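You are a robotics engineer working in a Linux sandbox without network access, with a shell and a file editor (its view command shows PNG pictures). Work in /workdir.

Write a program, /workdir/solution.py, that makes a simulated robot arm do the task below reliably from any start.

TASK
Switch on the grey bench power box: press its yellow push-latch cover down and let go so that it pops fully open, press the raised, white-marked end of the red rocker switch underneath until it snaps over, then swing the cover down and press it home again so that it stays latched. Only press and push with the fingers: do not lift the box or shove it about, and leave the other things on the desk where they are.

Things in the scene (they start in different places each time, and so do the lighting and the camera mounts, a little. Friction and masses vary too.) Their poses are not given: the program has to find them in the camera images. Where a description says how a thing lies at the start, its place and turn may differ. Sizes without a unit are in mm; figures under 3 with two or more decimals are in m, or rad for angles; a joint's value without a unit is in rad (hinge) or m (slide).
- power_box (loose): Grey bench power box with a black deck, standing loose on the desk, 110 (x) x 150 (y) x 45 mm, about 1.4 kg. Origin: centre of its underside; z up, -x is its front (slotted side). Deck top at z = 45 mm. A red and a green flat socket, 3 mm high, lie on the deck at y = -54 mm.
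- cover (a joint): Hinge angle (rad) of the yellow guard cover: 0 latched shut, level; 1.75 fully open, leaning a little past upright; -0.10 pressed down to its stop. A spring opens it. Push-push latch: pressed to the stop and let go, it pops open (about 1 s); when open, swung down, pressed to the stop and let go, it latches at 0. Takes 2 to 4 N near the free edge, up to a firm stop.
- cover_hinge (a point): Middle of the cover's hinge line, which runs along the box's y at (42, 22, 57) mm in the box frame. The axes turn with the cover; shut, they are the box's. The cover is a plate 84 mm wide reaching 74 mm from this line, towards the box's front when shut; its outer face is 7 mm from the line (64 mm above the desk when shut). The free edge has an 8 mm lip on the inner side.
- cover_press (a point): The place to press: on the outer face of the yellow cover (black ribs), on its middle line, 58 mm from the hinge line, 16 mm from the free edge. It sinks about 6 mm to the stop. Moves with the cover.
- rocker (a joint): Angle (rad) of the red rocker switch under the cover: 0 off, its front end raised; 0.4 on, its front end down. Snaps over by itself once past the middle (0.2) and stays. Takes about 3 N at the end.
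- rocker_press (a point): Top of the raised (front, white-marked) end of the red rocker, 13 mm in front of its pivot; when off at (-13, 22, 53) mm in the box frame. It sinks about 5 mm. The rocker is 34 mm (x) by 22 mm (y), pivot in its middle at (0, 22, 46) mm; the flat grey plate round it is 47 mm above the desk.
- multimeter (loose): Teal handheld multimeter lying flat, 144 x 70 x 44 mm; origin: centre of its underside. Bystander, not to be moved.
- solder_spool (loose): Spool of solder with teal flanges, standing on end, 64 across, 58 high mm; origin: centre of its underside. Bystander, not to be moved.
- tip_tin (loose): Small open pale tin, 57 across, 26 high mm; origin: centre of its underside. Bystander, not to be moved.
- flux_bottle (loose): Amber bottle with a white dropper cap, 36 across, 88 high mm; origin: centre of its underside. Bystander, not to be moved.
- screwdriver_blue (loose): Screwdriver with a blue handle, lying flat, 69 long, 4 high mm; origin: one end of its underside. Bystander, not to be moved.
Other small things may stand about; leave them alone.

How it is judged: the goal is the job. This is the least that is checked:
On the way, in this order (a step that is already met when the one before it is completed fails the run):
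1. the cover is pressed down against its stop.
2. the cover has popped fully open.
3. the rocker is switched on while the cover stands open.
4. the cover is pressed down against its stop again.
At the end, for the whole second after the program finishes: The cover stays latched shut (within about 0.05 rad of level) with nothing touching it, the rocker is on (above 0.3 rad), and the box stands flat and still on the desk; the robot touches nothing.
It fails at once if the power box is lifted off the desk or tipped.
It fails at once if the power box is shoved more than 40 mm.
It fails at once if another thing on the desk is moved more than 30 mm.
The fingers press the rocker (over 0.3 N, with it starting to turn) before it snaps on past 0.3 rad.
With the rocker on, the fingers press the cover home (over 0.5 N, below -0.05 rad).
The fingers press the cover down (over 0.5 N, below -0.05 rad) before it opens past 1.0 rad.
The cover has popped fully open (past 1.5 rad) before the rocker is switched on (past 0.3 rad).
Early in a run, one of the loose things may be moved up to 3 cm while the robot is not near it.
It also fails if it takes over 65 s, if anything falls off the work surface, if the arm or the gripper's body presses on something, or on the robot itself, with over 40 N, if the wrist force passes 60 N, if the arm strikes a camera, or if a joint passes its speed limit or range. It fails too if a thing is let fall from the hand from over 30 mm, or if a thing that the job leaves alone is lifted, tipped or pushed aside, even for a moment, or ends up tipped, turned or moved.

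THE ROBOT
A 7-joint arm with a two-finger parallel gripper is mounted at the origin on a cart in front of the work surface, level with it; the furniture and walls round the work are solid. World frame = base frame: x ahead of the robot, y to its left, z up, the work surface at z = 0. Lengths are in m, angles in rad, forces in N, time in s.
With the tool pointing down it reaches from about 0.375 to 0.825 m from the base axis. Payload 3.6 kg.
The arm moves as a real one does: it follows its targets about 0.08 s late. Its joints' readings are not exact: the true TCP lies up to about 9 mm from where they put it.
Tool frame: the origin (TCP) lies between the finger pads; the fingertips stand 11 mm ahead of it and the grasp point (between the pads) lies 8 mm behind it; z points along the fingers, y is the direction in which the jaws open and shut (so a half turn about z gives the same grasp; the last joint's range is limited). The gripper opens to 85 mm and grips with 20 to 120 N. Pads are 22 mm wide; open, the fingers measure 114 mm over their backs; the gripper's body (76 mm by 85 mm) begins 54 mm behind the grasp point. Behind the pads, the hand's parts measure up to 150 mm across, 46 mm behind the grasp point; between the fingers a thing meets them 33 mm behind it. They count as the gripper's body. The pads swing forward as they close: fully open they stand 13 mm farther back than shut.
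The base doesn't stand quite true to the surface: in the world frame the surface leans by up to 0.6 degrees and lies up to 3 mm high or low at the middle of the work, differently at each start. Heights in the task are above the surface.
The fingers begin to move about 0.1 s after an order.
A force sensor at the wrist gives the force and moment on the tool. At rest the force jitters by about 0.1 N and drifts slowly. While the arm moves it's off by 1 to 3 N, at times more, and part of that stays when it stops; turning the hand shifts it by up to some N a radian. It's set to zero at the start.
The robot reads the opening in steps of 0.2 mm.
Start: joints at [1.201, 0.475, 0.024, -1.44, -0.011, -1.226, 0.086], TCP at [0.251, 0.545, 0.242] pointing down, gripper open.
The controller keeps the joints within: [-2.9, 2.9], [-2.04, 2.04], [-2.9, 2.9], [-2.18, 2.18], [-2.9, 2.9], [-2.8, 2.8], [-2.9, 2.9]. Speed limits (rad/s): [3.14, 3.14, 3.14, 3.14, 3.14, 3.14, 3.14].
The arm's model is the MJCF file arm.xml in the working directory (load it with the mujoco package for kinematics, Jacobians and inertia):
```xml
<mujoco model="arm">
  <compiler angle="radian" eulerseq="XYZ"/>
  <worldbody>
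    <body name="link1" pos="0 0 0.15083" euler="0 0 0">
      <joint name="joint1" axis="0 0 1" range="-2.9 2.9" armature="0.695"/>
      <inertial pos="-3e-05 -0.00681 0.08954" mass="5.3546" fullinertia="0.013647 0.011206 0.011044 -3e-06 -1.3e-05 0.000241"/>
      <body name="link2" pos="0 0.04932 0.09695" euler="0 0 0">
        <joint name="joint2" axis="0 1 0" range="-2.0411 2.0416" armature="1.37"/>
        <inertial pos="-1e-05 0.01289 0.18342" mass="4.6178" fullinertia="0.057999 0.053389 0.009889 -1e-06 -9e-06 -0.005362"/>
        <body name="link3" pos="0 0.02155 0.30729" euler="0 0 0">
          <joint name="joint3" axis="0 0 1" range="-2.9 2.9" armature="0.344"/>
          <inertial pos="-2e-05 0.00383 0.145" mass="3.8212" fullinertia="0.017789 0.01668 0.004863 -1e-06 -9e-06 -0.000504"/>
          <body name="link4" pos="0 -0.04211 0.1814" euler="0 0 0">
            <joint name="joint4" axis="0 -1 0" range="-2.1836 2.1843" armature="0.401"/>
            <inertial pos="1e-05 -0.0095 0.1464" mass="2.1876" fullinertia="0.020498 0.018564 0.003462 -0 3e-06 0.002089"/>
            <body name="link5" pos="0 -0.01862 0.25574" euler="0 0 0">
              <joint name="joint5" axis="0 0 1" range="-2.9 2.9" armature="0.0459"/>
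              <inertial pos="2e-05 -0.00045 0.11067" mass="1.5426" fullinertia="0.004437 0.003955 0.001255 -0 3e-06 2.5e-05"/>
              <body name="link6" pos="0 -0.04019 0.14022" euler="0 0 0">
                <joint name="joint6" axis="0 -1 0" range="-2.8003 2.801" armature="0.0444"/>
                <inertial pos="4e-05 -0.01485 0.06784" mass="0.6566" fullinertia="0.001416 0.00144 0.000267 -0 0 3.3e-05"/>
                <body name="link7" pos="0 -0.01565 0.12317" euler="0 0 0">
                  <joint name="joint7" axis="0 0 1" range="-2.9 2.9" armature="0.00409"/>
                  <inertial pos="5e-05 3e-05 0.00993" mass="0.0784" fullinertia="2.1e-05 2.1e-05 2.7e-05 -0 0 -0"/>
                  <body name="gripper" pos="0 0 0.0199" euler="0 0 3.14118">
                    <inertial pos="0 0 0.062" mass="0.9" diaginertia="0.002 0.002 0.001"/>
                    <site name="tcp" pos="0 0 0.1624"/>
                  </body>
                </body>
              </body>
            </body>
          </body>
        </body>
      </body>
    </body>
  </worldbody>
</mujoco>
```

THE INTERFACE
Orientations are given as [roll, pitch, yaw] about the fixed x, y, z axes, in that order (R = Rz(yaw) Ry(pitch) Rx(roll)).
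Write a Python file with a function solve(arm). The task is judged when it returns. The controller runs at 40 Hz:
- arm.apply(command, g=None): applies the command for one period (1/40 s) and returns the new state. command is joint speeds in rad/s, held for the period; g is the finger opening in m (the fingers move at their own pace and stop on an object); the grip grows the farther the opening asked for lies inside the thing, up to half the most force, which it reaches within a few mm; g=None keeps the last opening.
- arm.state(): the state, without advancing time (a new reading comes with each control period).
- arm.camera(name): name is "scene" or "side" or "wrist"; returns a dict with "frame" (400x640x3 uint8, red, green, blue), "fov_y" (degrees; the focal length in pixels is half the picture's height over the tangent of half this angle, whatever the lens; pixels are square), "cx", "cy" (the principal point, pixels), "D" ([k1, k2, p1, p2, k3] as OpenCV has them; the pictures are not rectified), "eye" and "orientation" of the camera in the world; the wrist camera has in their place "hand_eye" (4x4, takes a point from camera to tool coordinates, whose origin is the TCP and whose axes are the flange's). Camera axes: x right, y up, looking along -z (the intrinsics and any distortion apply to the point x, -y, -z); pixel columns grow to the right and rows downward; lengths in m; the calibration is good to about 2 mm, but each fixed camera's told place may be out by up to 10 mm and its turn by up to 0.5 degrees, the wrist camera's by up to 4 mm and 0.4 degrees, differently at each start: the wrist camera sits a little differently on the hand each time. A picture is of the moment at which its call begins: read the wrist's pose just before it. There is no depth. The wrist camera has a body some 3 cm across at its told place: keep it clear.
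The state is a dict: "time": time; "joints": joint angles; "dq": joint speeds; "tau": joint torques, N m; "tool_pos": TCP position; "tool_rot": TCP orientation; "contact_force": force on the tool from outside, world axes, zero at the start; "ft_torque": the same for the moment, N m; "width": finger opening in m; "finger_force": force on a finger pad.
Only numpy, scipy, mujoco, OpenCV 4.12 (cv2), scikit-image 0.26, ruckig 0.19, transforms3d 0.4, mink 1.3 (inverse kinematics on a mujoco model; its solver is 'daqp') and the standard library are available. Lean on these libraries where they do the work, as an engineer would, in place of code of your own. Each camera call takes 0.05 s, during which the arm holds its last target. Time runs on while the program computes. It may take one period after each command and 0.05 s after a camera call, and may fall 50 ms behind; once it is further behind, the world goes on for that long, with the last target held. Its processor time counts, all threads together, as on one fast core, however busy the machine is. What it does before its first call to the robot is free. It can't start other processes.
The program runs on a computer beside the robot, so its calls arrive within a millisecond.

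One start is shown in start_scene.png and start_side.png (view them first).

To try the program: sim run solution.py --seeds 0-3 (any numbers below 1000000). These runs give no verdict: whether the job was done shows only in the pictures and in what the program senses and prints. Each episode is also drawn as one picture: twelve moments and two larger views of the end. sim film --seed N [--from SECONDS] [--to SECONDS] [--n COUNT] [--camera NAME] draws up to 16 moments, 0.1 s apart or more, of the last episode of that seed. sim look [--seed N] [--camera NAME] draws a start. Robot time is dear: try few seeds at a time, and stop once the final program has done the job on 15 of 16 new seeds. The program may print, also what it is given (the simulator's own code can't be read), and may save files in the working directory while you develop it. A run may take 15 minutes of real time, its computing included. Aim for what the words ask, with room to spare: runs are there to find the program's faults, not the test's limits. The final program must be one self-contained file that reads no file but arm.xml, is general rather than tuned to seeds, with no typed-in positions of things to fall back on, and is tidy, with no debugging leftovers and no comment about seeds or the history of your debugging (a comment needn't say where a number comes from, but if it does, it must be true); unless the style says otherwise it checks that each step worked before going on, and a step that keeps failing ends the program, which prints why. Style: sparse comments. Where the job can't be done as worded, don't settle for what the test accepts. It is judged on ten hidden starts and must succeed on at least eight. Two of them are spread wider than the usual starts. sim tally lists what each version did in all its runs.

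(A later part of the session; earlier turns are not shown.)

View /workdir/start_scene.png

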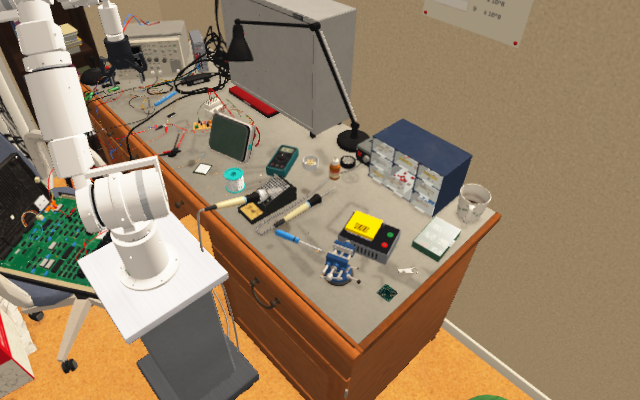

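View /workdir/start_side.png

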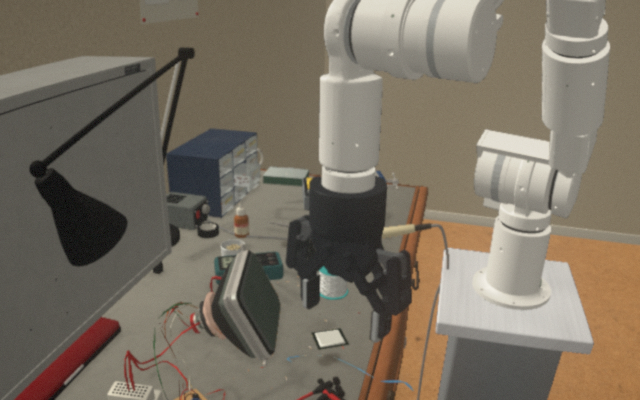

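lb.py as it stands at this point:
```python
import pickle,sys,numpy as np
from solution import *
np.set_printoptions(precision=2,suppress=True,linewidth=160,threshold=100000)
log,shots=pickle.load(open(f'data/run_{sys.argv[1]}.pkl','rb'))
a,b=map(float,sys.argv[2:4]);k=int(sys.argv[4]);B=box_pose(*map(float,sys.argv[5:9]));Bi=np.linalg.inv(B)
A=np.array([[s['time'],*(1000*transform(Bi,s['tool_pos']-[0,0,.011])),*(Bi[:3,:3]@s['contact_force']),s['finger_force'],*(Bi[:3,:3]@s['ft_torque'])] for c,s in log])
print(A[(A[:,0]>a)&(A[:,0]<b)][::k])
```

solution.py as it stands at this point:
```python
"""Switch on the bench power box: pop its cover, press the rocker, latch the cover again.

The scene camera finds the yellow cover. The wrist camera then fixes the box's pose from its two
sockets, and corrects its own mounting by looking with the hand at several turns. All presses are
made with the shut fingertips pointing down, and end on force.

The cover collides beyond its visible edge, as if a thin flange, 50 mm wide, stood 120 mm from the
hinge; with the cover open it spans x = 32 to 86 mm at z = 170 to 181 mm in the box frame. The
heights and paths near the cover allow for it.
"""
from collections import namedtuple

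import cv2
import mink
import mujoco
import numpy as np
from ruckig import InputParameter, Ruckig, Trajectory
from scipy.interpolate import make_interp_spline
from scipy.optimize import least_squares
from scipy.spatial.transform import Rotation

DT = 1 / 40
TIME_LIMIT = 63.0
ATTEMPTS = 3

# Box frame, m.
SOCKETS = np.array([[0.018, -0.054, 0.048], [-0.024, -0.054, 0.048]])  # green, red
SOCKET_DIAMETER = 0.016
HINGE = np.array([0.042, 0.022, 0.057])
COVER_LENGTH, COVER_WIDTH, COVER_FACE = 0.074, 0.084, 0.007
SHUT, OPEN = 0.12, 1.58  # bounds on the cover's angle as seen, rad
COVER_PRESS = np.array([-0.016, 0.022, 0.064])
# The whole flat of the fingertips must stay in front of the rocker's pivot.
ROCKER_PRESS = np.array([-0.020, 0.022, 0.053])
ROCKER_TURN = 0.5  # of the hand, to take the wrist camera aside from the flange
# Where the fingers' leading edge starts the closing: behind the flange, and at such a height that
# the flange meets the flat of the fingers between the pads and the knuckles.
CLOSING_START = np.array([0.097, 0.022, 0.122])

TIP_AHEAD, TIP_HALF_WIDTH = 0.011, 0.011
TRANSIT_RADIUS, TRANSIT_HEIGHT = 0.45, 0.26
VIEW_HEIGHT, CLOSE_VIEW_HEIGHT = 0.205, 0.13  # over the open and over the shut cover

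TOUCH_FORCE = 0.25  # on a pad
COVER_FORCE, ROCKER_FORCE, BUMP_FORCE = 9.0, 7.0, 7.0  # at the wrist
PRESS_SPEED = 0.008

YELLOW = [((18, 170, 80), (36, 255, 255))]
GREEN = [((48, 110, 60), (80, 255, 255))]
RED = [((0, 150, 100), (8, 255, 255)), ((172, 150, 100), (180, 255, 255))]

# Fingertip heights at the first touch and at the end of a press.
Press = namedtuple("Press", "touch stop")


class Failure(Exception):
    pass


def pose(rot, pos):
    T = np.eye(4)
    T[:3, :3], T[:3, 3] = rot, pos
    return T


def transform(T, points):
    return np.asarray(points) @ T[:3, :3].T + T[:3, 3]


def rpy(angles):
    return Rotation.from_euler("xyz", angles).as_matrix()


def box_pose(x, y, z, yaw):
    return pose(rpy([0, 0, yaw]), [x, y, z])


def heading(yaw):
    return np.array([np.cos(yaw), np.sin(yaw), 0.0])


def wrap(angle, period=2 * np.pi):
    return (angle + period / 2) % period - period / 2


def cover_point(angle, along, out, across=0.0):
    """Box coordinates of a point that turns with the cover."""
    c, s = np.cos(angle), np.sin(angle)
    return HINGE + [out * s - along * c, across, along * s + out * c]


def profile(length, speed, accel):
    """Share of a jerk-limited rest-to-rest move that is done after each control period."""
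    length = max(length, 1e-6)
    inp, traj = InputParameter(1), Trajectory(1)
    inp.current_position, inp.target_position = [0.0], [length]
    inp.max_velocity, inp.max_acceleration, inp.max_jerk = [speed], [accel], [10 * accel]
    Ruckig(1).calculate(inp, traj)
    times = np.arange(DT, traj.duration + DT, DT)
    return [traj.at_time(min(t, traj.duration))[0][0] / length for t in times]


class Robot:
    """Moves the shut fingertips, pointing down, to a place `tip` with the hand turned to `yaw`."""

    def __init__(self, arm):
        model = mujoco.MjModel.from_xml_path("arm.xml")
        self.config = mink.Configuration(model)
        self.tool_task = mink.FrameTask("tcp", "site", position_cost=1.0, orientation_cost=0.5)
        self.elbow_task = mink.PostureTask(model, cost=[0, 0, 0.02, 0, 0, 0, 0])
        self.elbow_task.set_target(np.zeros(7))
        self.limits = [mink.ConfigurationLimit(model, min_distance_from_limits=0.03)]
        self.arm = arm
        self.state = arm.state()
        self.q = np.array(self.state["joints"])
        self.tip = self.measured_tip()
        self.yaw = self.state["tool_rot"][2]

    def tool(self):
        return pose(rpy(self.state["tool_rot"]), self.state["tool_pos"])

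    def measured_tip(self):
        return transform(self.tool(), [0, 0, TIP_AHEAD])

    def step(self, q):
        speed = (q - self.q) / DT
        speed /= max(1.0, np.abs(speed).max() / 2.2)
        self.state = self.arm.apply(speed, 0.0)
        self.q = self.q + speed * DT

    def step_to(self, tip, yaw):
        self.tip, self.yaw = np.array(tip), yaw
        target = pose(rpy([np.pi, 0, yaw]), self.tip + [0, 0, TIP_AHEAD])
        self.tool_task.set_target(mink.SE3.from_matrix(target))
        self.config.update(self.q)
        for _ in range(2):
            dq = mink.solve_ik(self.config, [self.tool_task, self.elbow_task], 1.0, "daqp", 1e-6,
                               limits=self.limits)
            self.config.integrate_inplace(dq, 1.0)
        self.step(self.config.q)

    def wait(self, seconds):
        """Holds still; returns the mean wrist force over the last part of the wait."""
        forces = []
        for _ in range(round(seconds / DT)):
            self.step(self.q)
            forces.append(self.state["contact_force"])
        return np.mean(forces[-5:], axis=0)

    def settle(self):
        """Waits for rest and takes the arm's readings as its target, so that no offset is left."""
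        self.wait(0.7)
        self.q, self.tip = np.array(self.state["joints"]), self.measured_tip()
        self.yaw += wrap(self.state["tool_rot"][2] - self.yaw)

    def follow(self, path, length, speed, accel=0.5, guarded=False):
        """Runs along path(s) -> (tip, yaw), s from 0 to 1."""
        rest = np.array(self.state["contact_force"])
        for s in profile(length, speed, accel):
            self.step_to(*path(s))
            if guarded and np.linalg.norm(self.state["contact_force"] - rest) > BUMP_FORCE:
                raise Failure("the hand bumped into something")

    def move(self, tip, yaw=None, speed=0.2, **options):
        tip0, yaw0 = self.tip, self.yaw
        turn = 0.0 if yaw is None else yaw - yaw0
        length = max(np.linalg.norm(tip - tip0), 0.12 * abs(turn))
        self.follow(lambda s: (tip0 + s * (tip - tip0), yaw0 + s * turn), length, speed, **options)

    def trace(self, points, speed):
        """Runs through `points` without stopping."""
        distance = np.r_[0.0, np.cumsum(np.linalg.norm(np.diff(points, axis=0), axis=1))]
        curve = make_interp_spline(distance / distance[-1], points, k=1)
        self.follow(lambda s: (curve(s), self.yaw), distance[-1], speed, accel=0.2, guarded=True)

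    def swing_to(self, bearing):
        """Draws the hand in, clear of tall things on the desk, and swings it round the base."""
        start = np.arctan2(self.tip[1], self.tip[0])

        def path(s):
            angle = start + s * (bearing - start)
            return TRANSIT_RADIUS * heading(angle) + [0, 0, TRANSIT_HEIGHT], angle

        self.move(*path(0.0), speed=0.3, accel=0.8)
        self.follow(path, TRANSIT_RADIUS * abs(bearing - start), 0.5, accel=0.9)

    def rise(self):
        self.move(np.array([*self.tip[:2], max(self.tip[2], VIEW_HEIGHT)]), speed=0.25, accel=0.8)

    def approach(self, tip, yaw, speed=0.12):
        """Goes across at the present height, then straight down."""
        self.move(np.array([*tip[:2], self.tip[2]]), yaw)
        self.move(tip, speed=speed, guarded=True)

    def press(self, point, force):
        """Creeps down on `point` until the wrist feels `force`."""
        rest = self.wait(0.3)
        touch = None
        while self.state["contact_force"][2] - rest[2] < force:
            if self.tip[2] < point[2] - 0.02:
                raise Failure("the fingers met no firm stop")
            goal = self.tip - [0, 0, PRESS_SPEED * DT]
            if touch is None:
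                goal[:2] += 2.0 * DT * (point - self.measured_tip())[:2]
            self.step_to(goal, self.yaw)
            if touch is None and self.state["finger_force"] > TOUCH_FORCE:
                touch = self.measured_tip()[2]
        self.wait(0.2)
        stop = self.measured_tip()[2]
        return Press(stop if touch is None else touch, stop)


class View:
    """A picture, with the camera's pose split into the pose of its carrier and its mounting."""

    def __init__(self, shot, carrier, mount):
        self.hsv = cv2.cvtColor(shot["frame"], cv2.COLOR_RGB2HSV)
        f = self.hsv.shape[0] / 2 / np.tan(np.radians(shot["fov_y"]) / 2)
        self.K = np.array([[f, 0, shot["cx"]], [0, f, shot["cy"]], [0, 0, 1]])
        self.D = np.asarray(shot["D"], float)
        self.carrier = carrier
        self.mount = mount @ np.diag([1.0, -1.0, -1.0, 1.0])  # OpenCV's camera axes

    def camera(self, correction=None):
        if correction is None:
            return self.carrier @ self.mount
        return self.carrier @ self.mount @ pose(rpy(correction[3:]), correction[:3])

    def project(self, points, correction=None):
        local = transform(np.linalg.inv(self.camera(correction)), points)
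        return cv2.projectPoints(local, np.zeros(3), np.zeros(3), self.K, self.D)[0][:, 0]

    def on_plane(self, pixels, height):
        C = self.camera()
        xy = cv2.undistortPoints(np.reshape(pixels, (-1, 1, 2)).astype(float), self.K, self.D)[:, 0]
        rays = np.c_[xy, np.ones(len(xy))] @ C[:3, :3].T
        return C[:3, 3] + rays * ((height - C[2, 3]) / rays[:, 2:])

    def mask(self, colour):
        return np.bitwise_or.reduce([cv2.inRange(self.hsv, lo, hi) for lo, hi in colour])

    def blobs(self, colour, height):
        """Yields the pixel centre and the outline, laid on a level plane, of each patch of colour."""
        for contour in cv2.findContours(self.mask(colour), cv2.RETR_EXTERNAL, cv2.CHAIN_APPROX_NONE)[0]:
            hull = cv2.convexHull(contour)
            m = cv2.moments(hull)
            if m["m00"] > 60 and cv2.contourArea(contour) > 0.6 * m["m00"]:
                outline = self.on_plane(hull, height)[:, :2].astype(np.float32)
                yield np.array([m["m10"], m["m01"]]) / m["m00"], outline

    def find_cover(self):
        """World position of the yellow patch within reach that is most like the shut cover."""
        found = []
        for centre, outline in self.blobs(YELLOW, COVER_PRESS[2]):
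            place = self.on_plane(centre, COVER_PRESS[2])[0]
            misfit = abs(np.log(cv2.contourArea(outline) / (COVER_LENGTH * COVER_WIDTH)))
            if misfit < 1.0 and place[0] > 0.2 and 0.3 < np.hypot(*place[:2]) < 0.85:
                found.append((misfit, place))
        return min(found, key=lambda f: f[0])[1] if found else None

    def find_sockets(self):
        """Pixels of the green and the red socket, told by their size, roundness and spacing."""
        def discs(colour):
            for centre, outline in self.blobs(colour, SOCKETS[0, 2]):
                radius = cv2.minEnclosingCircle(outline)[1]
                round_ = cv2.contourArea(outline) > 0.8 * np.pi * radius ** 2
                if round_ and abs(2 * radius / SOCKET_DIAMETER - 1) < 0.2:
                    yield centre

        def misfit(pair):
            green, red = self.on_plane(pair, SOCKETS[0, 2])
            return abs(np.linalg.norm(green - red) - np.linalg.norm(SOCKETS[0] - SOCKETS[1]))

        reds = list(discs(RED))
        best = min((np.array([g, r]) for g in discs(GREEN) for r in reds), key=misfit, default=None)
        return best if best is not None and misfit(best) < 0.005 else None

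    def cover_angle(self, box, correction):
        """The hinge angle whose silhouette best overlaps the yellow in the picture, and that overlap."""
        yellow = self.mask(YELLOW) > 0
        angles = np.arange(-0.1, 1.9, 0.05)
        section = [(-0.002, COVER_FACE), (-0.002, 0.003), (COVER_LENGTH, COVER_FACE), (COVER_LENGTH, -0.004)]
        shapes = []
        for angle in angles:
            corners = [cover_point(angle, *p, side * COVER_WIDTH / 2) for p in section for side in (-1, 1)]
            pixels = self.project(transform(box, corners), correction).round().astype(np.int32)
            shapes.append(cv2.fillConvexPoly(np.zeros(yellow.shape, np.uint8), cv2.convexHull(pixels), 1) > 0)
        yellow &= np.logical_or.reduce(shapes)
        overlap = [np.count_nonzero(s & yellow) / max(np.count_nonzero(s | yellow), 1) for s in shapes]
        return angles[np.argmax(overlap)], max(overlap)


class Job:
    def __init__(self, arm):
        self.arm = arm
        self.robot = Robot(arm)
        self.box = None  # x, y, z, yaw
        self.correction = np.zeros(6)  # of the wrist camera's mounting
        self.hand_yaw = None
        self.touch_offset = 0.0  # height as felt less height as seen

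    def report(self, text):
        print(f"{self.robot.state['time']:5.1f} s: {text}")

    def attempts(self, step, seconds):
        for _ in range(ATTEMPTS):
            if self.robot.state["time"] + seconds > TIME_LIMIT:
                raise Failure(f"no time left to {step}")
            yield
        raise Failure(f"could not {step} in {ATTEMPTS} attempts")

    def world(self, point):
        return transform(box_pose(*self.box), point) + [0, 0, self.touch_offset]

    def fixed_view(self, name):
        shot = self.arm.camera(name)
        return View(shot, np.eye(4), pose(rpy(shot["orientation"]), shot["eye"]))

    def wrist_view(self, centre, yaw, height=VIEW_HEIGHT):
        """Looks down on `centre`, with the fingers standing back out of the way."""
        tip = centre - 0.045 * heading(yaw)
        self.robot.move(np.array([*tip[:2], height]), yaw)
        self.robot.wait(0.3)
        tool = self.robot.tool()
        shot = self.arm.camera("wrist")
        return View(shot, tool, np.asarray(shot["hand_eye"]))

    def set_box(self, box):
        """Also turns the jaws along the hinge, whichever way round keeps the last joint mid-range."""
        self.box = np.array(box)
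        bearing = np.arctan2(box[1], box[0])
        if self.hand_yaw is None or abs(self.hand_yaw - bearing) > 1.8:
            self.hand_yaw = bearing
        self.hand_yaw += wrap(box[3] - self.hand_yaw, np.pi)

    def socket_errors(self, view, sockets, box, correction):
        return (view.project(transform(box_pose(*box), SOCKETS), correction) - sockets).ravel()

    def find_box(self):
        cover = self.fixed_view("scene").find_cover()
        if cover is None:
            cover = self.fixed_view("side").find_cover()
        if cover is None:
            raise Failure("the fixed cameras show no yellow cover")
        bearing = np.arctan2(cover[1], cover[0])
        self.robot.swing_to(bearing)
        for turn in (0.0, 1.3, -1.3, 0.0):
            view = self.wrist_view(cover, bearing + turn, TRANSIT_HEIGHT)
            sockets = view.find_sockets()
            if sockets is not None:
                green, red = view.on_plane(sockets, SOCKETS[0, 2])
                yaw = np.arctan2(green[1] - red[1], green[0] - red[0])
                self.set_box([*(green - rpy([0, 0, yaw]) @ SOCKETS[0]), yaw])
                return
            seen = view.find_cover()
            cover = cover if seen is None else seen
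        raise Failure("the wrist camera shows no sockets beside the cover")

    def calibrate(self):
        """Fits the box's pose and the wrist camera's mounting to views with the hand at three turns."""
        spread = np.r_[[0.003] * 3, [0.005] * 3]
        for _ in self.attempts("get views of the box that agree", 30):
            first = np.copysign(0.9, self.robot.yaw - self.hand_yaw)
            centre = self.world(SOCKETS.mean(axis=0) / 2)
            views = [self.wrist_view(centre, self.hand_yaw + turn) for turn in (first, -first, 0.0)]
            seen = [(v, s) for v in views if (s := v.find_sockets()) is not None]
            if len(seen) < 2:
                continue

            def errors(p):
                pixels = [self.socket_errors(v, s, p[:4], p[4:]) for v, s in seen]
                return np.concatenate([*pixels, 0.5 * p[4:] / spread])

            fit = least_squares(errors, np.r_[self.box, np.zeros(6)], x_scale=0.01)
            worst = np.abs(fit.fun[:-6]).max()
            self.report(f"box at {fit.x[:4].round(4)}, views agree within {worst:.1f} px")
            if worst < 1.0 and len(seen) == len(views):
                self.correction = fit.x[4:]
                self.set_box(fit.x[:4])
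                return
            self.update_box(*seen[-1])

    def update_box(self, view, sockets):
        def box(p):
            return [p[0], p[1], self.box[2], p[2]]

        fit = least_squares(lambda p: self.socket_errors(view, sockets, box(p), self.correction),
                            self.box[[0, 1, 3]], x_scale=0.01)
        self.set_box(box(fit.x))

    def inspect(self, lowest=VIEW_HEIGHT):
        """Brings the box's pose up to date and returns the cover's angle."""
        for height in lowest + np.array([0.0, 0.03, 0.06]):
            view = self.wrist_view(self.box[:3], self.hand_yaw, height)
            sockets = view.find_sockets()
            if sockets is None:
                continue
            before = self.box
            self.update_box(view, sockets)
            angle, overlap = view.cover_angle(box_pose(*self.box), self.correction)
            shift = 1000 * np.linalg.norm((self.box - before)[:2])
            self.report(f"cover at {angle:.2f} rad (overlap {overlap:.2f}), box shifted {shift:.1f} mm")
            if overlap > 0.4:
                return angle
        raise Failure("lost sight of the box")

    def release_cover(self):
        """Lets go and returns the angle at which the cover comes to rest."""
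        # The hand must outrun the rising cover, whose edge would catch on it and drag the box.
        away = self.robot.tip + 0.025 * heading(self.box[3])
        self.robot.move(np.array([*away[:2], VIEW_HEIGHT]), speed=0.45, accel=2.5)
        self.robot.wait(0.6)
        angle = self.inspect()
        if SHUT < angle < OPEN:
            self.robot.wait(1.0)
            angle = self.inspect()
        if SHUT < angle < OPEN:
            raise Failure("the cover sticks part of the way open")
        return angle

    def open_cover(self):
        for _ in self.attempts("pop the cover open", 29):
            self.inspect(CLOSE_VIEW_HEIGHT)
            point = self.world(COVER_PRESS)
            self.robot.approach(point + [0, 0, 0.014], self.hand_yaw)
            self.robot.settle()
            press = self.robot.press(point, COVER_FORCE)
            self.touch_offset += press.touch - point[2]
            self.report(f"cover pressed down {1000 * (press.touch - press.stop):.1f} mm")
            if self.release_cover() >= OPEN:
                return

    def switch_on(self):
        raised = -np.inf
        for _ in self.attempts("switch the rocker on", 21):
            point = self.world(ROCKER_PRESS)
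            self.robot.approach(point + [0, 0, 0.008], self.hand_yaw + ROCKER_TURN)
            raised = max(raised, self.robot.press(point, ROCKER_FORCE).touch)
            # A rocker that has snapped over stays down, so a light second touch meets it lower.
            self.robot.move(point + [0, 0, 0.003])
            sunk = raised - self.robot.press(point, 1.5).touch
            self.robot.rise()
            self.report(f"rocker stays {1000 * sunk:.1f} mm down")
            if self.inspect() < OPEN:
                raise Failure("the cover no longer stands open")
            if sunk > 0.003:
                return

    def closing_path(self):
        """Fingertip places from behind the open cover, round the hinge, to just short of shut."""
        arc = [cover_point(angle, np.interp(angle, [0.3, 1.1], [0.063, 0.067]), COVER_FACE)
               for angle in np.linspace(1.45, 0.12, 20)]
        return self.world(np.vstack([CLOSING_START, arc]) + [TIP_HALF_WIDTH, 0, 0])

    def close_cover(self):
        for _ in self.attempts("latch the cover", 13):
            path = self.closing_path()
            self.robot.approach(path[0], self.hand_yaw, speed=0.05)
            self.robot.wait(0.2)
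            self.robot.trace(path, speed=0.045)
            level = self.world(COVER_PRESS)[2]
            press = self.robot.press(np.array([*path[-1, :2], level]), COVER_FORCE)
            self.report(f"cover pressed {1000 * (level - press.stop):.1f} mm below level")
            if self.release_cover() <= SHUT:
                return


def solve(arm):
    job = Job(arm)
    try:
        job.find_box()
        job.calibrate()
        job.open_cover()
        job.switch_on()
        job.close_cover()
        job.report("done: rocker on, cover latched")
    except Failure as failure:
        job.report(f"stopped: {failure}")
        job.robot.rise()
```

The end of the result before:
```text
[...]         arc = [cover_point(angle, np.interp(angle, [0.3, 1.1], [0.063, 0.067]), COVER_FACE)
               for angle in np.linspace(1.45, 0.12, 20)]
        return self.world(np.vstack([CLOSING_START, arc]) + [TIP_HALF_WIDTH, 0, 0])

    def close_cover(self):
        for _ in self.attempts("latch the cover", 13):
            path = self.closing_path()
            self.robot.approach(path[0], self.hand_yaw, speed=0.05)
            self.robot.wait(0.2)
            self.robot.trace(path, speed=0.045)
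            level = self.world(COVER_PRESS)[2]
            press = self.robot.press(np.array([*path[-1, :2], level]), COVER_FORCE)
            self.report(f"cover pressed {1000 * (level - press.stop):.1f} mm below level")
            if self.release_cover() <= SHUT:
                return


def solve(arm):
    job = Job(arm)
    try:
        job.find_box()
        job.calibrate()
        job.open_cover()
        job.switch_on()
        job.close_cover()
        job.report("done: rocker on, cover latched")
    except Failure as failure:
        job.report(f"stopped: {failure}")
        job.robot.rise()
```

```bash
cd /workdir; python - <<'E'
import pickle,numpy as np
import solution as S
for k in (4455,85287,98539):
    log,shots=pickle.load(open(f'data/run_{k}.pkl','rb'))
    class A:
        i=0;j=0
        def state(s): return shots[0][1]
        def apply(s,c,g=None): s.i+=1; return log[s.i-1][1]
        def camera(s,n): s.j+=1; return shots[s.j-1][2]
    a=A();out=[];old=S.Robot.follow
    def follow(self,*p,**o):
        i=a.i;r=np.array(self.state['contact_force']);old(self,*p,**o)
        F=np.array([s['contact_force'] for c,s in log[i:a.i]]);ff=max(s['finger_force'] for c,s in log[i:a.i])
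        out.append(f"{'G' if o.get('guarded') else ''}{np.linalg.norm(F-r,axis=1).max():.1f}/{ff:.1f}")
    S.Robot.follow=follow;S.Job.report=lambda s,t:None
    S.solve(a);S.Robot.follow=old;print(k,' '.join(out))
E
python - <<'E'
s=open('/workdir/solution.py').read()
a='''            self.report(f"box at {fit.x[:4].round(4)}, views agree within {worst:.1f} px")
'''
b='''            x, y, _, yaw = fit.x[:4]
            self.report(f"box at ({x:.3f}, {y:.3f}), turned {yaw:.2f} rad; views differ by {worst:.1f} px")
'''
assert a in s
open('/workdir/solution.py','w').write(s.replace(a,b))
E
sim run solution.py --seeds 500-503
```

```text
4455 2.2/0.0 4.4/0.0 3.7/0.0 2.6/0.0 2.5/0.0 2.5/0.0 3.0/0.0 2.3/0.0 G1.6/0.0 13.8/5.2 2.1/0.0 4.0/0.0 G1.7/0.0 10.3/4.8 7.5/2.7 4.0/0.0 2.3/0.0 G1.4/0.0 G4.2/1.2 17.9/6.9 2.1/0.0
85287 4.6/0.0 5.7/0.0 4.3/0.0 1.8/0.0 3.4/0.0 2.3/0.0 1.4/0.0 3.7/0.0 G1.5/0.0 15.9/5.9 2.9/0.0 1.6/0.0 G1.5/0.0 11.0/5.1 7.7/2.8 1.8/0.0 1.9/0.0 G1.5/0.0 G3.9/1.3 17.8/6.9 2.7/0.0
98539 4.4/0.0 6.4/0.0 2.5/0.0 3.4/0.0 5.5/0.0 2.9/0.0 2.2/0.0 1.9/0.0 G1.3/0.0 14.3/5.4 2.1/0.0 2.3/0.0 G1.7/0.0 9.7/4.6 8.4/2.6 2.2/0.0 1.9/0.0 G5.0/0.0 G3.9/1.2 17.5/6.7 2.1/0.0
seed 500: ran (39.3 s)
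  peaks (forces smoothed over 0.04 s; joint_speed as a share of its limit): {'wrist_N': 14.27, 'joint_speed': 0.56}
  printed:
      8.9 s: box at (0.498, -0.276), turned 1.88 rad; views differ by 0.0 px
     10.2 s: cover at 0.00 rad (overlap 0.98), box shifted 0.0 mm
     15.6 s: cover pressed down 6.0 mm
     17.8 s: cover at 1.75 rad (overlap 0.93), box shifted 0.1 mm
     25.8 s: rocker stays 5.9 mm down
     27.0 s: cover at 1.75 rad (overlap 0.94), box shifted 0.3 mm
     35.8 s: cover pressed 5.4 mm below level
     38.0 s: cover at 0.00 rad (overlap 0.99), box shifted 0.3 mm
     38.0 s: done: rocker on, cover latched
seed 501: ran (40.0 s)
  peaks (forces smoothed over 0.04 s; joint_speed as a share of its limit): {'wrist_N': 14.14, 'joint_speed': 0.56}
  printed:
      9.0 s: box at (0.479, -0.284), turned -2.59 rad; views differ by 0.1 px
     10.3 s: cover at 0.00 rad (overlap 0.98), box shifted 0.2 mm
     16.3 s: cover pressed down 6.0 mm
     18.5 s: cover at 1.75 rad (overlap 0.93), box shifted 0.1 mm
     26.5 s: rocker stays 6.0 mm down
     27.6 s: cover at 1.75 rad (overlap 0.92), box shifted 0.1 mm
     36.5 s: cover pressed 5.1 mm below level
     38.6 s: cover at 0.00 rad (overlap 0.99), box shifted 0.1 mm
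     38.6 s: done: rocker on, cover latched
seed 502: ran (39.88 s)
  peaks (forces smoothed over 0.04 s; joint_speed as a share of its limit): {'wrist_N': 13.98, 'joint_speed': 0.57}
  printed:
      9.2 s: box at (0.555, -0.235), turned -3.02 rad; views differ by 0.1 px
     10.5 s: cover at 0.00 rad (overlap 0.98), box shifted 0.5 mm
     16.1 s: cover pressed down 5.9 mm
     18.3 s: cover at 1.75 rad (overlap 0.91), box shifted 0.3 mm
     26.3 s: rocker stays 5.8 mm down
     27.5 s: cover at 1.75 rad (overlap 0.91), box shifted 0.1 mm
     36.4 s: cover pressed 5.2 mm below level
     38.5 s: cover at 0.00 rad (overlap 0.99), box shifted 0.1 mm
     38.5 s: done: rocker on, cover latched
seed 503: ran (39.5 s)
  peaks (forces smoothed over 0.04 s; joint_speed as a share of its limit): {'wrist_N': 28.07, 'joint_speed': 0.57}
  printed:
      9.4 s: box at (0.573, -0.255), turned -3.10 rad; views differ by 0.2 px
     10.7 s: cover at 0.00 rad (overlap 0.96), box shifted 0.4 mm
     16.2 s: cover pressed down 6.2 mm
     18.4 s: cover at 1.75 rad (overlap 0.89), box shifted 0.6 mm
     26.0 s: rocker stays 5.9 mm down
     27.1 s: cover at 1.75 rad (overlap 0.88), box shifted 0.4 mm
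     36.0 s: cover pressed 5.4 mm below level
     38.1 s: cover at 0.00 rad (overlap 0.98), box shifted 0.2 mm
     38.1 s: done: rocker on, cover latched
seed 500 drawn, picture: /workdir/pics/film_18_500.png
seed 501 drawn, picture: /workdir/pics/film_18_501.png
seed 502 drawn, picture: /workdir/pics/film_18_502.png
seed 503 drawn, picture: /workdir/pics/film_18_503.png
4 run
```

```bash
cd /workdir; python lb.py 98539 28.4 31.2 2 0.5903 -0.3108 -0.0069 -3.046; cat solution.py wrap.txt > dev.py; sim run dev.py --seeds 503 | tee o.txt | tail -3; k=$(awk '/ log /{print $2}' o.txt); python - <<E
import pickle,numpy as np,subprocess
log,_=pickle.load(open('data/run_$k.pkl','rb'));t=max(log,key=lambda l:np.linalg.norm(l[1]['contact_force']))[1]['time'];print(t)
print(subprocess.run(f'python lb.py $k {t-.7} {t+.7} 1 .573 -.255 0 -3.10',shell=True,capture_output=True,text=True).stdout)
E
```

```text
[[ 28.43 106.19  23.17 212.38   2.97   0.42   0.9    0.    -0.01   0.06  -0.02]
 [ 28.48 110.27  25.59 212.42   4.16   1.25   0.49   0.     0.04  -0.02  -0.02]
 [ 28.52 111.46  25.91 212.47   4.3    1.2    0.63   0.     0.03  -0.02  -0.02]
 [ 28.57 109.94  24.29 212.22   1.08  -2.17   0.03   0.    -0.23   0.26  -0.02]
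 [ 28.62 108.38  22.75 212.13   3.47   0.62   0.41   0.     0.01   0.05  -0.01]
 [ 28.68 106.79  20.94 212.     2.34   0.1    0.07   0.    -0.01   0.1   -0.02]
 [ 28.73 106.14  20.47 211.58   2.42   0.54   0.06   0.    -0.03   0.12  -0.02]
 [ 28.77 106.59  21.   210.7    3.01   1.22   0.51   0.    -0.01   0.06   0.  ]
 [ 28.82 106.84  21.28 209.48   3.53   1.02   1.01   0.    -0.01   0.08  -0.02]
 [ 28.88 106.95  21.18 207.4    3.44   0.83   0.33   0.    -0.02   0.07  -0.02]
 [ 28.93 106.82  21.   204.66   3.1    0.64   0.59   0.    -0.02   0.07  -0.  ]
 [ 28.98 106.6   20.72 201.75   3.1    1.01   0.74   0.    -0.01   0.07  -0.01]
 [ 29.02 106.31  20.37 198.81   2.78   0.91   0.84   0.    -0.02   0.08  -0.02]
 [ 29.07 106.41  20.51 195.92   2.96   1.23   0.54   0.    -0.01   0.08  -0.01]
 [ 29.12 106.62  20.74 193.06   2.63   0.73   0.22   0.    -0.03   0.08  -0.04]
 [ 29.18 106.75  20.91 190.29   2.42   0.53   0.62   0.    -0.01   0.09  -0.01]
 [ 29.23 106.93  21.12 187.58   3.56   0.82   0.58   0.    -0.02   0.08  -0.01]
 [ 29.27 107.09  21.31 184.91   3.58   1.14   0.38   0.    -0.02   0.08  -0.  ]
 [ 29.32 107.23  21.47 182.3    2.77   0.67   0.07   0.    -0.03   0.09  -0.01]
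 [ 29.38 107.34  21.6  179.71   3.29   0.62   0.2    0.    -0.03   0.08  -0.02]
 [ 29.43 107.43  21.72 177.15   2.9    0.57   0.74   0.    -0.02   0.08   0.  ]
 [ 29.48 107.48  21.79 174.62   2.7    0.31   0.68   0.    -0.03   0.09  -0.01]
 [ 29.52 107.54  21.85 172.09   3.15   0.56   0.24   0.    -0.02   0.08  -0.03]
 [ 29.57 107.56  21.88 169.57   2.81   0.57  -0.17   0.    -0.03   0.1   -0.01]
 [ 29.62 107.59  21.92 167.06   2.35   0.57  -0.36   0.    -0.02   0.08  -0.  ]
 [ 29.68 107.6   21.93 164.55   2.32   0.61  -0.36   0.    -0.02   0.08  -0.02]
 [ 29.73 107.59  21.94 162.05   3.35  -0.01   0.69   0.    -0.01   0.08  -0.02]
 [ 29.77 107.6   21.94 159.55   2.73   0.52   0.42   0.    -0.01   0.07  -0.02]
 [ 29.82 107.6   21.94 157.05   3.16   0.55   0.1    0.    -0.02   0.08   0.  ]
 [ 29.88 107.59  21.94 154.54   3.27   1.32  -0.06   0.    -0.02   0.08  -0.01]
 [ 29.93 107.6   21.94 152.04   3.11   0.54  -0.1    0.    -0.02   0.07  -0.02]
 [ 29.98 107.6   21.94 149.54   3.09   0.72   0.22   0.    -0.02   0.08  -0.02]
 [ 30.02 107.59  21.94 147.04   3.41   0.71  -0.28   0.    -0.01   0.09   0.  ]
 [ 30.07 107.6   21.93 144.54   3.89   0.36   0.52   0.    -0.03   0.09  -0.01]
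 [ 30.12 107.59  21.93 142.04   3.96   0.72   0.29   0.    -0.02   0.08  -0.01]
 [ 30.18 107.65  21.99 139.54   3.88   0.22  -0.16   0.    -0.03   0.07  -0.  ]
 [ 30.23 107.73  22.07 137.06   3.     0.53  -0.21   0.    -0.03   0.07  -0.02]
 [ 30.27 107.73  22.08 134.57   2.9    0.83  -0.19   0.    -0.03   0.06  -0.03]
 [ 30.32 107.74  22.08 132.07   2.99   0.78  -0.14   0.    -0.02   0.08  -0.02]
 [ 30.38 107.76  22.06 129.63   2.96   0.48  -0.45   0.    -0.01   0.09  -0.03]
 [ 30.43 107.84  22.   127.59   2.99   0.67  -0.39   0.    -0.02   0.1    0.  ]
 [ 30.48 107.89  21.97 126.4    3.11   0.53  -0.33   0.    -0.03   0.08  -0.01]
 [ 30.52 107.83  22.02 126.05   3.28   0.45   0.07   0.    -0.02   0.09  -0.02]
 [ 30.57 107.75  22.07 126.06   3.19   0.52   0.09   0.    -0.03   0.08  -0.01]
 [ 30.62 107.73  22.08 126.04   3.27   0.49   0.02   0.    -0.03   0.08  -0.01]
 [ 30.68 107.73  22.09 126.06   3.14   0.49   0.13   0.    -0.02   0.06  -0.  ]
 [ 30.73 107.73  22.08 126.05   3.05   0.52   0.15   0.    -0.02   0.08  -0.01]
 [ 30.77 107.73  22.09 126.05   3.2    0.52   0.16   0.    -0.02   0.07  -0.01]
 [ 30.82 107.74  22.09 126.05   3.16   0.45   0.18   0.    -0.02   0.09  -0.03]
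 [ 30.88 107.77  22.06 125.78   3.13   0.43   0.45   0.    -0.03   0.09  -0.02]
 [ 30.93 107.81  21.96 125.11   3.25  -0.13  -0.17   0.    -0.04   0.05  -0.02]
 [ 30.98 106.97  22.18 124.94   3.68   0.09  -0.06   0.    -0.03   0.06  -0.02]
 [ 31.02 105.15  22.71 125.22   3.37   0.23   0.65   0.    -0.02   0.08  -0.01]
 [ 31.07 102.9   23.15 125.56   3.19   0.57  -0.14   0.    -0.01   0.09  -0.02]
 [ 31.12 100.71  23.37 125.81   4.43   0.77   0.45   0.    -0.01  -0.05  -0.01]
 [ 31.18  98.46  23.63 126.01   4.35   0.67   0.22   0.    -0.05  -0.03  -0.01]]
    log 53093
seed 503 drawn, picture: /workdir/pics/film_19_503.png
1 run
36.075
[[ 35.4   -8.4   22.62  59.18  -3.98   0.04   3.33   1.64  -0.03   0.64  -0.  ]
 [ 35.42  -8.42  22.62  58.99  -4.23  -0.17   3.95   2.04  -0.05   0.69  -0.02]
 [ 35.45  -8.42  22.63  58.82  -4.29  -0.46   3.92   1.96  -0.08   0.7   -0.01]
 [ 35.48  -8.44  22.63  58.65  -4.66  -0.38   3.82   2.02  -0.08   0.72  -0.01]
 [ 35.5   -8.44  22.63  58.44  -5.01  -0.52   3.79   2.03  -0.08   0.76  -0.01]
 [ 35.52  -8.38  22.61  58.22  -4.69   0.01   3.6    1.75  -0.     0.7   -0.  ]
 [ 35.55  -8.29  22.61  57.96  -4.47   0.14   3.37   1.72  -0.01   0.7   -0.01]
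 [ 35.58  -8.21  22.6   57.7   -4.22   0.29   3.5    1.72   0.01   0.69  -0.01]
 [ 35.6   -8.17  22.61  57.46  -4.57   0.1    4.47   2.45  -0.02   0.72  -0.02]
 [ 35.62  -8.2   22.64  57.36  -4.26  -0.51   5.97   3.19  -0.11   0.65  -0.02]
 [ 35.65  -8.21  22.66  57.31  -3.8   -0.88   6.99   3.52  -0.12   0.56  -0.03]
 [ 35.67  -8.22  22.65  57.25  -3.68  -0.97   7.89   4.13  -0.17   0.49  -0.02]
 [ 35.7   -8.24  22.67  57.19  -3.45  -1.19   9.17   4.65  -0.22   0.45  -0.03]
 [ 35.73  -8.25  22.68  57.13  -3.15  -1.45  10.18   5.11  -0.24   0.37  -0.01]
 [ 35.75  -8.26  22.69  57.08  -2.91  -1.64  11.26   5.61  -0.28   0.32  -0.02]
 [ 35.77  -8.27  22.7   57.02  -2.56  -1.84  12.26   6.1   -0.32   0.25  -0.01]
 [ 35.8   -8.27  22.7   56.96  -2.26  -2.13  13.35   6.58  -0.36   0.19  -0.02]
 [ 35.83  -8.28  22.71  56.91  -2.01  -2.19  14.09   6.99  -0.39   0.13  -0.01]
 [ 35.85  -8.28  22.72  56.91  -1.87  -2.22  14.19   7.1   -0.41   0.14  -0.03]
 [ 35.88  -8.28  22.72  56.91  -1.89  -2.27  14.22   7.03  -0.39   0.14  -0.03]
 [ 35.9   -8.29  22.7   56.9   -1.86  -2.2   14.19   7.09  -0.39   0.12  -0.01]
 [ 35.92  -8.28  22.72  56.9   -1.88  -2.28  14.23   7.08  -0.4    0.13  -0.02]
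 [ 35.95  -8.28  22.72  56.91  -1.86  -2.24  14.18   7.06  -0.41   0.12  -0.02]
 [ 35.98  -8.29  22.71  56.91  -1.85  -2.2   14.2    7.09  -0.39   0.11  -0.03]
 [ 36.    -8.28  22.71  56.9   -1.97  -2.28  14.16   7.07  -0.41   0.12  -0.01]
 [ 36.02  -8.29  22.71  56.91  -1.95  -2.31  14.03   7.08  -0.4    0.12  -0.01]
 [ 36.05  -8.29  22.71  56.91  -1.93  -2.2   14.2    7.08  -0.39   0.12  -0.03]
 [ 36.08  -8.28  22.71  56.9   -1.91  -2.22  14.24   7.07  -0.41   0.13  -0.04]
 [ 36.1   -8.28  22.71  56.91  -2.06  -2.27  14.07   7.06  -0.38   0.17  -0.02]
 [ 36.12  -8.16  22.64  57.16  -6.79  -0.02   9.41   5.27  -0.05   0.98  -0.01]
 [ 36.15  -7.2   22.37  58.07  -5.3    0.96   1.4    0.95   0.11   0.52  -0.  ]
 [ 36.17  -4.87  21.78  60.09  -1.74  -0.88  -2.43   0.01  -0.02   0.04  -0.01]
 [ 36.2   -2.73  21.5   63.89  -1.21  -0.37  -2.68   0.    -0.03   0.04  -0.02]
 [ 36.23  -0.64  21.38  69.45  -1.73   0.13  -2.08   0.     0.03   0.08  -0.01]
 [ 36.25   1.89  21.11  76.51   0.28  -0.86  -1.17   0.    -0.01   0.01  -0.  ]
 [ 36.27   4.28  20.96  85.09  -0.84  -1.03  -1.5    0.     0.01   0.02  -0.02]
 [ 36.3    6.31  21.04  94.96  -0.12  -0.71  -1.34   0.    -0.04   0.01  -0.01]
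 [ 36.33   7.96  21.33 105.71  -0.53   0.51  -0.96   0.    -0.     0.01  -0.01]
 [ 36.35   9.36  21.71 116.87   0.04   0.59   0.01   0.     0.02   0.02  -0.01]
 [ 36.38  10.59  22.14 128.18  -0.05  -0.93   0.79   0.     0.     0.02   0.  ]
 [ 36.4   11.86  22.53 139.44   0.03  -0.43   0.07   0.     0.01   0.05  -0.01]
 [ 36.42  13.37  22.76 150.42  -1.92   0.3    0.72   0.     0.01   0.02  -0.01]
 [ 36.45  14.79  22.95 160.82  -0.55   0.33   1.64   0.     0.     0.02  -0.02]
 [ 36.48  16.06  23.09 170.34  -1.08   0.37   1.23   0.     0.01   0.01  -0.03]
 [ 36.5   17.2   23.19 178.66   0.3    0.41   1.45   0.     0.02   0.01  -0.01]
 [ 36.52  18.17  23.23 185.56   0.01   1.38   2.54   0.    -0.    -0.01  -0.02]
 [ 36.55  18.99  23.21 190.9    0.14   1.67   2.17   0.     0.01   0.02  -0.02]
 [ 36.58  19.66  23.17 194.71  -0.55   1.12   2.65   0.    -0.     0.02  -0.02]
 [ 36.6   20.19  23.08 197.18  -0.21   0.4    1.46   0.     0.01   0.01   0.  ]
 [ 36.62  20.51  22.96 198.63  -0.06   0.11   0.96   0.    -0.01  -0.    -0.03]
 [ 36.65  20.63  22.88 199.4   -0.63  -0.32   0.45   0.    -0.01   0.    -0.01]
 [ 36.67  20.61  22.84 199.77  -0.77  -0.15   0.11   0.     0.01   0.01  -0.02]
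 [ 36.7   20.53  22.83 200.    -0.94  -0.2   -0.43   0.     0.     0.03  -0.01]
 [ 36.73  20.4   22.87 200.21  -1.07  -0.15  -0.46   0.    -0.01   0.02  -0.01]
 [ 36.75  20.24  22.94 200.46  -0.89  -0.1   -0.3    0.    -0.01   0.03   0.  ]
 [ 36.77  20.05  23.05 200.78  -0.79  -0.27  -0.63   0.     0.01   0.03   0.01]]
```

```bash
cd /workdir; head -3 o.txt; python - <<'E'
import pickle,numpy as np
np.set_printoptions(precision=2,suppress=True,linewidth=160)
log,_=pickle.load(open('data/run_53093.pkl','rb'))
t=np.array([s['time'] for c,s in log]);F=np.array([s['contact_force'] for c,s in log]);ff=np.array([s['finger_force'] for c,s in log]);P=np.array([s['tool_pos'] for c,s in log])
dF=np.linalg.norm(np.diff(F,axis=0),axis=1)
for i in sorted(np.argsort(-dF)[:14]): print(t[i+1],dF[i].round(1),F[i+1],ff[i:i+2],P[i]*1000)
print([ (t[i],round(t[i+1]-t[i],3)) for i in range(len(t)-1) if t[i+1]-t[i]>.03])
E
python lb.py 53093 19.8 25.2 2 .573 -.255 0 -3.10
```

```text
seed 503: ran (39.5 s)
  peaks (forces smoothed over 0.04 s; joint_speed as a share of its limit): {'wrist_N': 28.07, 'joint_speed': 0.57}
  printed:
3.375 5.3 [-4.43  1.9   0.87] [0. 0.] [ 403.08 -200.03  271.37]
3.4 5.3 [ 0.74  1.48 -0.35] [0. 0.] [ 403.16 -198.97  271.29]
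10.925 4.5 [-3.4   2.22  0.87] [0. 0.] [ 527.85 -255.11  140.16]
10.95 4.1 [0.18 0.39 0.29] [0. 0.] [ 527.81 -255.06  139.98]
16.375 5.5 [5.6  1.2  7.09] [5.53 4.4 ] [ 591.49 -274.08   67.1 ]
16.4 7.4 [ 4.81 -0.83 -0.02] [4.4 0.8] [ 591.38 -274.02   67.31]
16.425 4.5 [ 1.75  1.17 -2.61] [0.8 0.1] [ 590.5  -273.86   68.28]
22.675 13.7 [ 6.02  2.05 12.56] [2.6 0. ] [ 593.69 -275.75   59.64]
22.7 12.4 [0.8  0.29 1.49] [0. 0.] [ 594.83 -275.83   60.6 ]
22.725 4.3 [ 0.62 -0.21 -2.81] [0. 0.] [ 594.14 -275.39   59.72]
25.125 4.4 [ 3.25 -0.7   0.04] [2.32 0.38] [ 592.82 -275.91   56.78]
36.125 7.0 [6.78 0.3  9.41] [7.06 5.27] [ 582.21 -277.35   67.91]
36.15 8.2 [ 5.34 -0.74  1.4 ] [5.27 0.95] [ 582.1  -277.28   68.16]
36.175 5.5 [ 1.71  0.95 -2.43] [0.95 0.01] [ 581.13 -277.05   69.07]
[(np.float64(4.7), np.float64(0.075)), (np.float64(6.025), np.float64(0.075)), (np.float64(7.975), np.float64(0.075)), (np.float64(9.375), np.float64(0.075)), (np.float64(10.65), np.float64(0.075)), (np.float64(18.45), np.float64(0.075)), (np.float64(27.125), np.float64(0.075))]
[[ 19.82 -20.43  22.66 178.4   -0.24   0.29  -0.11   0.    -0.01   0.01  -0.01]
 [ 19.88 -20.22  22.57 172.09  -1.    -0.62   0.52   0.    -0.01   0.     0.  ]
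 [ 19.93 -20.08  22.51 165.91  -0.32  -1.36   0.52   0.    -0.01   0.01  -0.01]
 [ 19.98 -19.99  22.47 159.8    0.1   -0.11   0.38   0.    -0.01   0.03  -0.  ]
 [ 20.02 -19.9   22.45 153.74   0.22  -0.12   0.     0.    -0.02   0.01   0.01]
 [ 20.07 -19.85  22.41 147.7   -0.58  -0.98   0.29   0.    -0.02   0.03  -0.01]
 [ 20.12 -19.8   22.39 141.67  -0.9   -0.54   0.24   0.    -0.02   0.    -0.  ]
 [ 20.18 -19.77  22.36 135.66  -0.26  -0.17   0.22   0.    -0.02  -0.     0.  ]
 [ 20.23 -19.74  22.37 129.65  -0.89  -0.28   0.15   0.     0.01   0.     0.  ]
 [ 20.27 -19.73  22.35 123.65  -0.77   0.49  -0.43   0.    -0.01  -0.01  -0.02]
 [ 20.32 -19.7   22.35 117.64  -0.7    0.34   0.45   0.    -0.02   0.01  -0.  ]
 [ 20.38 -19.69  22.34 111.64  -0.34   0.22   0.04   0.    -0.    -0.01   0.  ]
 [ 20.43 -19.69  22.34 105.63   0.18  -0.79  -0.16   0.    -0.01   0.01   0.01]
 [ 20.48 -19.68  22.34  99.63  -0.49  -0.12   0.08   0.    -0.02   0.01   0.01]
 [ 20.52 -19.66  22.32  93.62  -0.21  -0.13   0.43   0.    -0.01  -0.01   0.01]
 [ 20.57 -19.67  22.33  87.62  -0.88   0.37   0.14   0.     0.    -0.     0.  ]
 [ 20.62 -19.67  22.33  81.63  -0.51   0.75   0.1    0.    -0.01   0.     0.01]
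 [ 20.68 -19.63  22.31  75.71  -0.12   0.41  -0.37   0.    -0.    -0.02  -0.02]
 [ 20.73 -19.52  22.26  70.21  -0.64   0.97  -0.24   0.    -0.02   0.01   0.01]
 [ 20.77 -19.42  22.22  65.67  -0.13   0.18   0.04   0.    -0.01   0.02   0.  ]
 [ 20.82 -19.4   22.2   62.37   0.04   0.12  -0.16   0.     0.01  -0.01   0.  ]
 [ 20.88 -19.4   22.21  60.37  -0.18   0.09  -0.12   0.    -0.01   0.01   0.01]
 [ 20.93 -19.49  22.24  59.55  -0.36  -0.21  -0.05   0.    -0.01   0.03  -0.01]
 [ 20.98 -19.63  22.31  59.46  -0.41  -0.08  -0.01   0.     0.01   0.02  -0.  ]
 [ 21.02 -19.7   22.34  59.47  -0.52  -0.05   0.1    0.    -0.     0.01   0.01]
 [ 21.07 -19.7   22.34  59.47  -0.51  -0.01   0.04   0.    -0.     0.02   0.  ]
 [ 21.12 -19.7   22.34  59.47  -0.58  -0.     0.17   0.    -0.01  -0.    -0.  ]
 [ 21.18 -19.7   22.35  59.47  -0.55  -0.22   0.1    0.    -0.01   0.01   0.01]
 [ 21.23 -19.69  22.34  59.47  -0.51  -0.2    0.03   0.    -0.01   0.03  -0.01]
 [ 21.27 -19.7   22.34  59.47  -0.54  -0.09   0.08   0.    -0.01   0.04   0.  ]
 [ 21.32 -19.79  22.39  59.46  -0.48   0.07   0.34   0.    -0.     0.02  -0.01]
 [ 21.38 -19.81  22.4   59.29  -0.59  -0.25   0.22   0.     0.     0.03  -0.  ]
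 [ 21.43 -19.71  22.35  58.79  -0.3   -0.47  -0.04   0.    -0.01   0.01  -0.  ]
 [ 21.48 -19.65  22.31  58.31  -0.51  -0.54  -0.2    0.    -0.02  -0.    -0.01]
 [ 21.52 -19.62  22.3   57.86  -0.61  -0.15  -0.1    0.    -0.01   0.01  -0.  ]
 [ 21.57 -19.6   22.3   57.42  -0.37  -0.21   0.04   0.    -0.01   0.03  -0.01]
 [ 21.62 -19.58  22.28  56.97  -0.27  -0.34   0.22   0.    -0.02   0.     0.01]
 [ 21.68 -19.57  22.29  56.55  -0.39  -0.15  -0.14   0.    -0.01  -0.    -0.01]
 [ 21.73 -19.58  22.28  56.13  -0.4   -0.18   0.13   0.     0.01   0.01  -0.01]
 [ 21.77 -19.57  22.29  55.72  -0.32  -0.31  -0.03   0.    -0.02   0.02   0.01]
 [ 21.82 -19.57  22.28  55.31  -0.33  -0.29   0.21   0.    -0.01  -0.    -0.01]
 [ 21.88 -19.57  22.29  54.9   -0.43  -0.18   0.11   0.    -0.     0.02   0.01]
 [ 21.93 -19.61  22.22  54.49  -0.52  -0.15  -0.04   0.    -0.01   0.01  -0.02]
 [ 21.98 -19.66  22.12  54.09  -0.39  -0.24  -0.03   0.    -0.01   0.01   0.01]
 [ 22.02 -19.71  22.04  53.7   -0.43  -0.05   0.04   0.    -0.     0.01  -0.02]
 [ 22.07 -19.74  21.98  53.29  -0.5   -0.26   0.05   0.    -0.01   0.    -0.  ]
 [ 22.12 -19.76  21.95  52.9   -0.47  -0.36   0.22   0.     0.01   0.01   0.01]
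 [ 22.18 -19.78  21.92  52.49  -0.47  -0.27   0.22   0.    -0.02   0.01  -0.  ]
 [ 22.23 -19.79  21.9   52.08  -0.52  -0.14  -0.03   0.01   0.     0.01  -0.01]
 [ 22.27 -19.81  21.92  51.83  -0.11  -0.35   1.98   1.03  -0.04  -0.01  -0.  ]
 [ 22.32 -19.88  21.92  51.64  -0.24  -0.21   2.91   1.41  -0.04  -0.01  -0.  ]
 [ 22.38 -20.09  21.93  51.28  -0.39  -0.49   1.06   0.51  -0.06   0.01  -0.02]
 [ 22.43 -20.26  21.86  50.77  -1.21   0.05   1.64   0.94   0.06   0.13  -0.  ]
 [ 22.48 -20.37  21.85  50.41  -1.33   0.27   2.57   1.26   0.09   0.17   0.02]
 [ 22.52 -20.43  21.85  50.01  -1.6    0.2    2.11   1.13   0.06   0.3    0.  ]
 [ 22.57 -20.34  21.81  49.57  -1.69  -0.08   1.83   0.99   0.05   0.29   0.01]
 [ 22.62 -20.09  21.71  49.02  -0.9   -0.3    0.54   0.12   0.     0.06  -0.01]
 [ 22.68 -20.95  21.72  49.6   -6.1   -1.8   12.56   0.    -0.09   0.46   0.  ]
 [ 22.73 -19.43  21.08  47.35  -0.61   0.24  -2.81   0.    -0.02  -0.01  -0.  ]
 [ 22.77 -18.02  21.03  47.18   1.47  -1.63   0.76   0.    -0.11  -0.13  -0.01]
 [ 22.82 -18.36  21.6   47.05  -0.15   0.18  -0.63   0.    -0.01  -0.     0.01]
 [ 22.88 -18.62  22.05  47.19  -0.39  -0.25   0.39   0.    -0.01   0.01  -0.  ]
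 [ 22.93 -18.76  22.3   47.07  -0.35   0.07   0.03   0.     0.01   0.03   0.  ]
 [ 22.98 -18.81  22.41  47.16  -0.35  -0.13   0.41   0.     0.     0.01  -0.02]
 [ 23.02 -18.8   22.36  47.1   -0.38  -0.06   0.12   0.    -0.01  -0.01  -0.02]
 [ 23.07 -18.84  22.38  47.14  -0.39  -0.09   0.19   0.    -0.01   0.01  -0.01]
 [ 23.12 -17.87  21.96  47.22  -0.34  -0.73  -0.75   0.     0.01   0.01  -0.01]
 [ 23.18 -17.16  21.67  48.3   -0.27  -0.27  -0.94   0.    -0.04  -0.    -0.01]
 [ 23.23 -17.28  21.71  49.91  -0.35  -0.43  -0.2    0.    -0.02  -0.     0.  ]
 [ 23.27 -17.83  21.92  51.15  -0.05  -0.21  -0.02   0.    -0.     0.01  -0.  ]
 [ 23.32 -18.32  22.01  51.9   -0.06  -0.42   0.11   0.    -0.     0.03  -0.01]
 [ 23.38 -18.64  22.02  52.43  -0.38  -0.2    0.16   0.    -0.01   0.01  -0.  ]
 [ 23.43 -18.87  22.03  52.88  -0.18   0.03   0.05   0.    -0.     0.    -0.01]
 [ 23.48 -19.05  22.05  53.24  -0.28   0.03   0.09   0.     0.01   0.01  -0.  ]
 [ 23.52 -19.21  22.06  53.55  -0.39  -0.16   0.07   0.     0.     0.    -0.02]
 [ 23.57 -19.34  22.09  53.78  -0.4   -0.21   0.12   0.    -0.03   0.02  -0.01]
 [ 23.62 -19.4   22.08  53.8   -0.41  -0.14   0.12   0.    -0.01   0.02   0.  ]
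 [ 23.68 -19.42  22.05  53.81  -0.43  -0.02  -0.     0.     0.     0.    -0.01]
 [ 23.73 -19.43  22.03  53.8   -0.36  -0.11  -0.06   0.    -0.01   0.01  -0.02]
 [ 23.77 -19.5   22.02  53.81  -0.3   -0.15  -0.06   0.    -0.    -0.     0.  ]
 [ 23.82 -19.79  22.14  53.8   -0.28  -0.1   -0.27   0.    -0.02  -0.01  -0.02]
 [ 23.88 -20.08  22.26  53.81  -0.34   0.     0.06   0.    -0.02   0.    -0.02]
 [ 23.93 -20.35  22.36  53.81  -0.18  -0.19   0.22   0.    -0.02  -0.01  -0.02]
 [ 23.98 -20.63  22.48  53.81  -0.42  -0.18   0.23   0.    -0.    -0.     0.  ]
 [ 24.02 -20.92  22.58  53.82  -0.44  -0.18   0.37   0.    -0.01  -0.01   0.  ]
 [ 24.07 -21.2   22.7   53.8   -0.17  -0.18   0.28   0.     0.     0.01  -0.  ]
 [ 24.12 -21.41  22.77  53.43  -0.37  -0.26   0.15   0.    -0.01   0.01  -0.01]
 [ 24.18 -21.56  22.87  52.91  -0.51  -0.     0.34   0.    -0.     0.01  -0.  ]
 [ 24.23 -21.33  22.84  52.1   -0.47   0.03   0.35   0.    -0.01   0.01  -0.  ]
 [ 24.27 -20.71  22.56  51.12  -0.63   0.01  -0.07   0.    -0.02   0.     0.  ]
 [ 24.32 -20.16  22.34  50.22  -0.55   0.02   0.49   0.    -0.01   0.01  -0.03]
 [ 24.38 -19.76  22.15  49.44  -0.1    0.12   0.1    0.    -0.01  -0.01  -0.02]
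 [ 24.43 -19.46  22.02  48.74  -0.56  -0.2   -0.08   0.    -0.03  -0.01  -0.02]
 [ 24.48 -19.26  21.94  48.1   -0.44  -0.34  -0.16   0.    -0.01   0.01  -0.01]
 [ 24.52 -19.15  21.89  47.54  -0.45  -0.14  -0.03   0.    -0.02  -0.    -0.01]
 [ 24.57 -19.07  21.86  47.    -0.34  -0.1    0.05   0.    -0.01   0.     0.01]
 [ 24.62 -19.05  21.84  46.5   -0.37  -0.15   0.09   0.    -0.01   0.02   0.  ]
 [ 24.68 -19.08  21.77  46.06  -0.12   0.17   0.61   0.4    0.01  -0.01  -0.02]
 [ 24.73 -19.03  21.8   45.84  -0.45  -0.23   3.43   1.71  -0.03  -0.04  -0.01]
 [ 24.77 -19.03  21.78  45.77  -0.4   -0.22   4.67   2.31  -0.01  -0.04   0.  ]
 [ 24.82 -19.02  21.77  45.76  -0.38  -0.19   4.83   2.34  -0.01  -0.04  -0.01]
 [ 24.88 -19.02  21.78  45.76  -0.43  -0.14   5.02   2.43  -0.01  -0.04  -0.  ]
 [ 24.93 -19.02  21.77  45.74  -0.4   -0.09   5.22   2.6   -0.01  -0.03   0.01]
 [ 24.98 -19.02  21.78  45.73  -0.33  -0.22   5.42   2.65  -0.01  -0.03   0.  ]
 [ 25.02 -19.02  21.78  45.73  -0.26  -0.18   5.45   2.66  -0.01  -0.04  -0.01]
 [ 25.07 -19.01  21.76  45.73  -0.53   0.01   5.35   2.63  -0.01  -0.01  -0.  ]
 [ 25.12 -18.36  21.43  46.13  -3.21   0.83   0.04   0.38   0.1    0.29   0.02]
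 [ 25.18 -15.14  20.05  48.73  -0.42  -0.18  -1.99   0.     0.    -0.    -0.01]]
```

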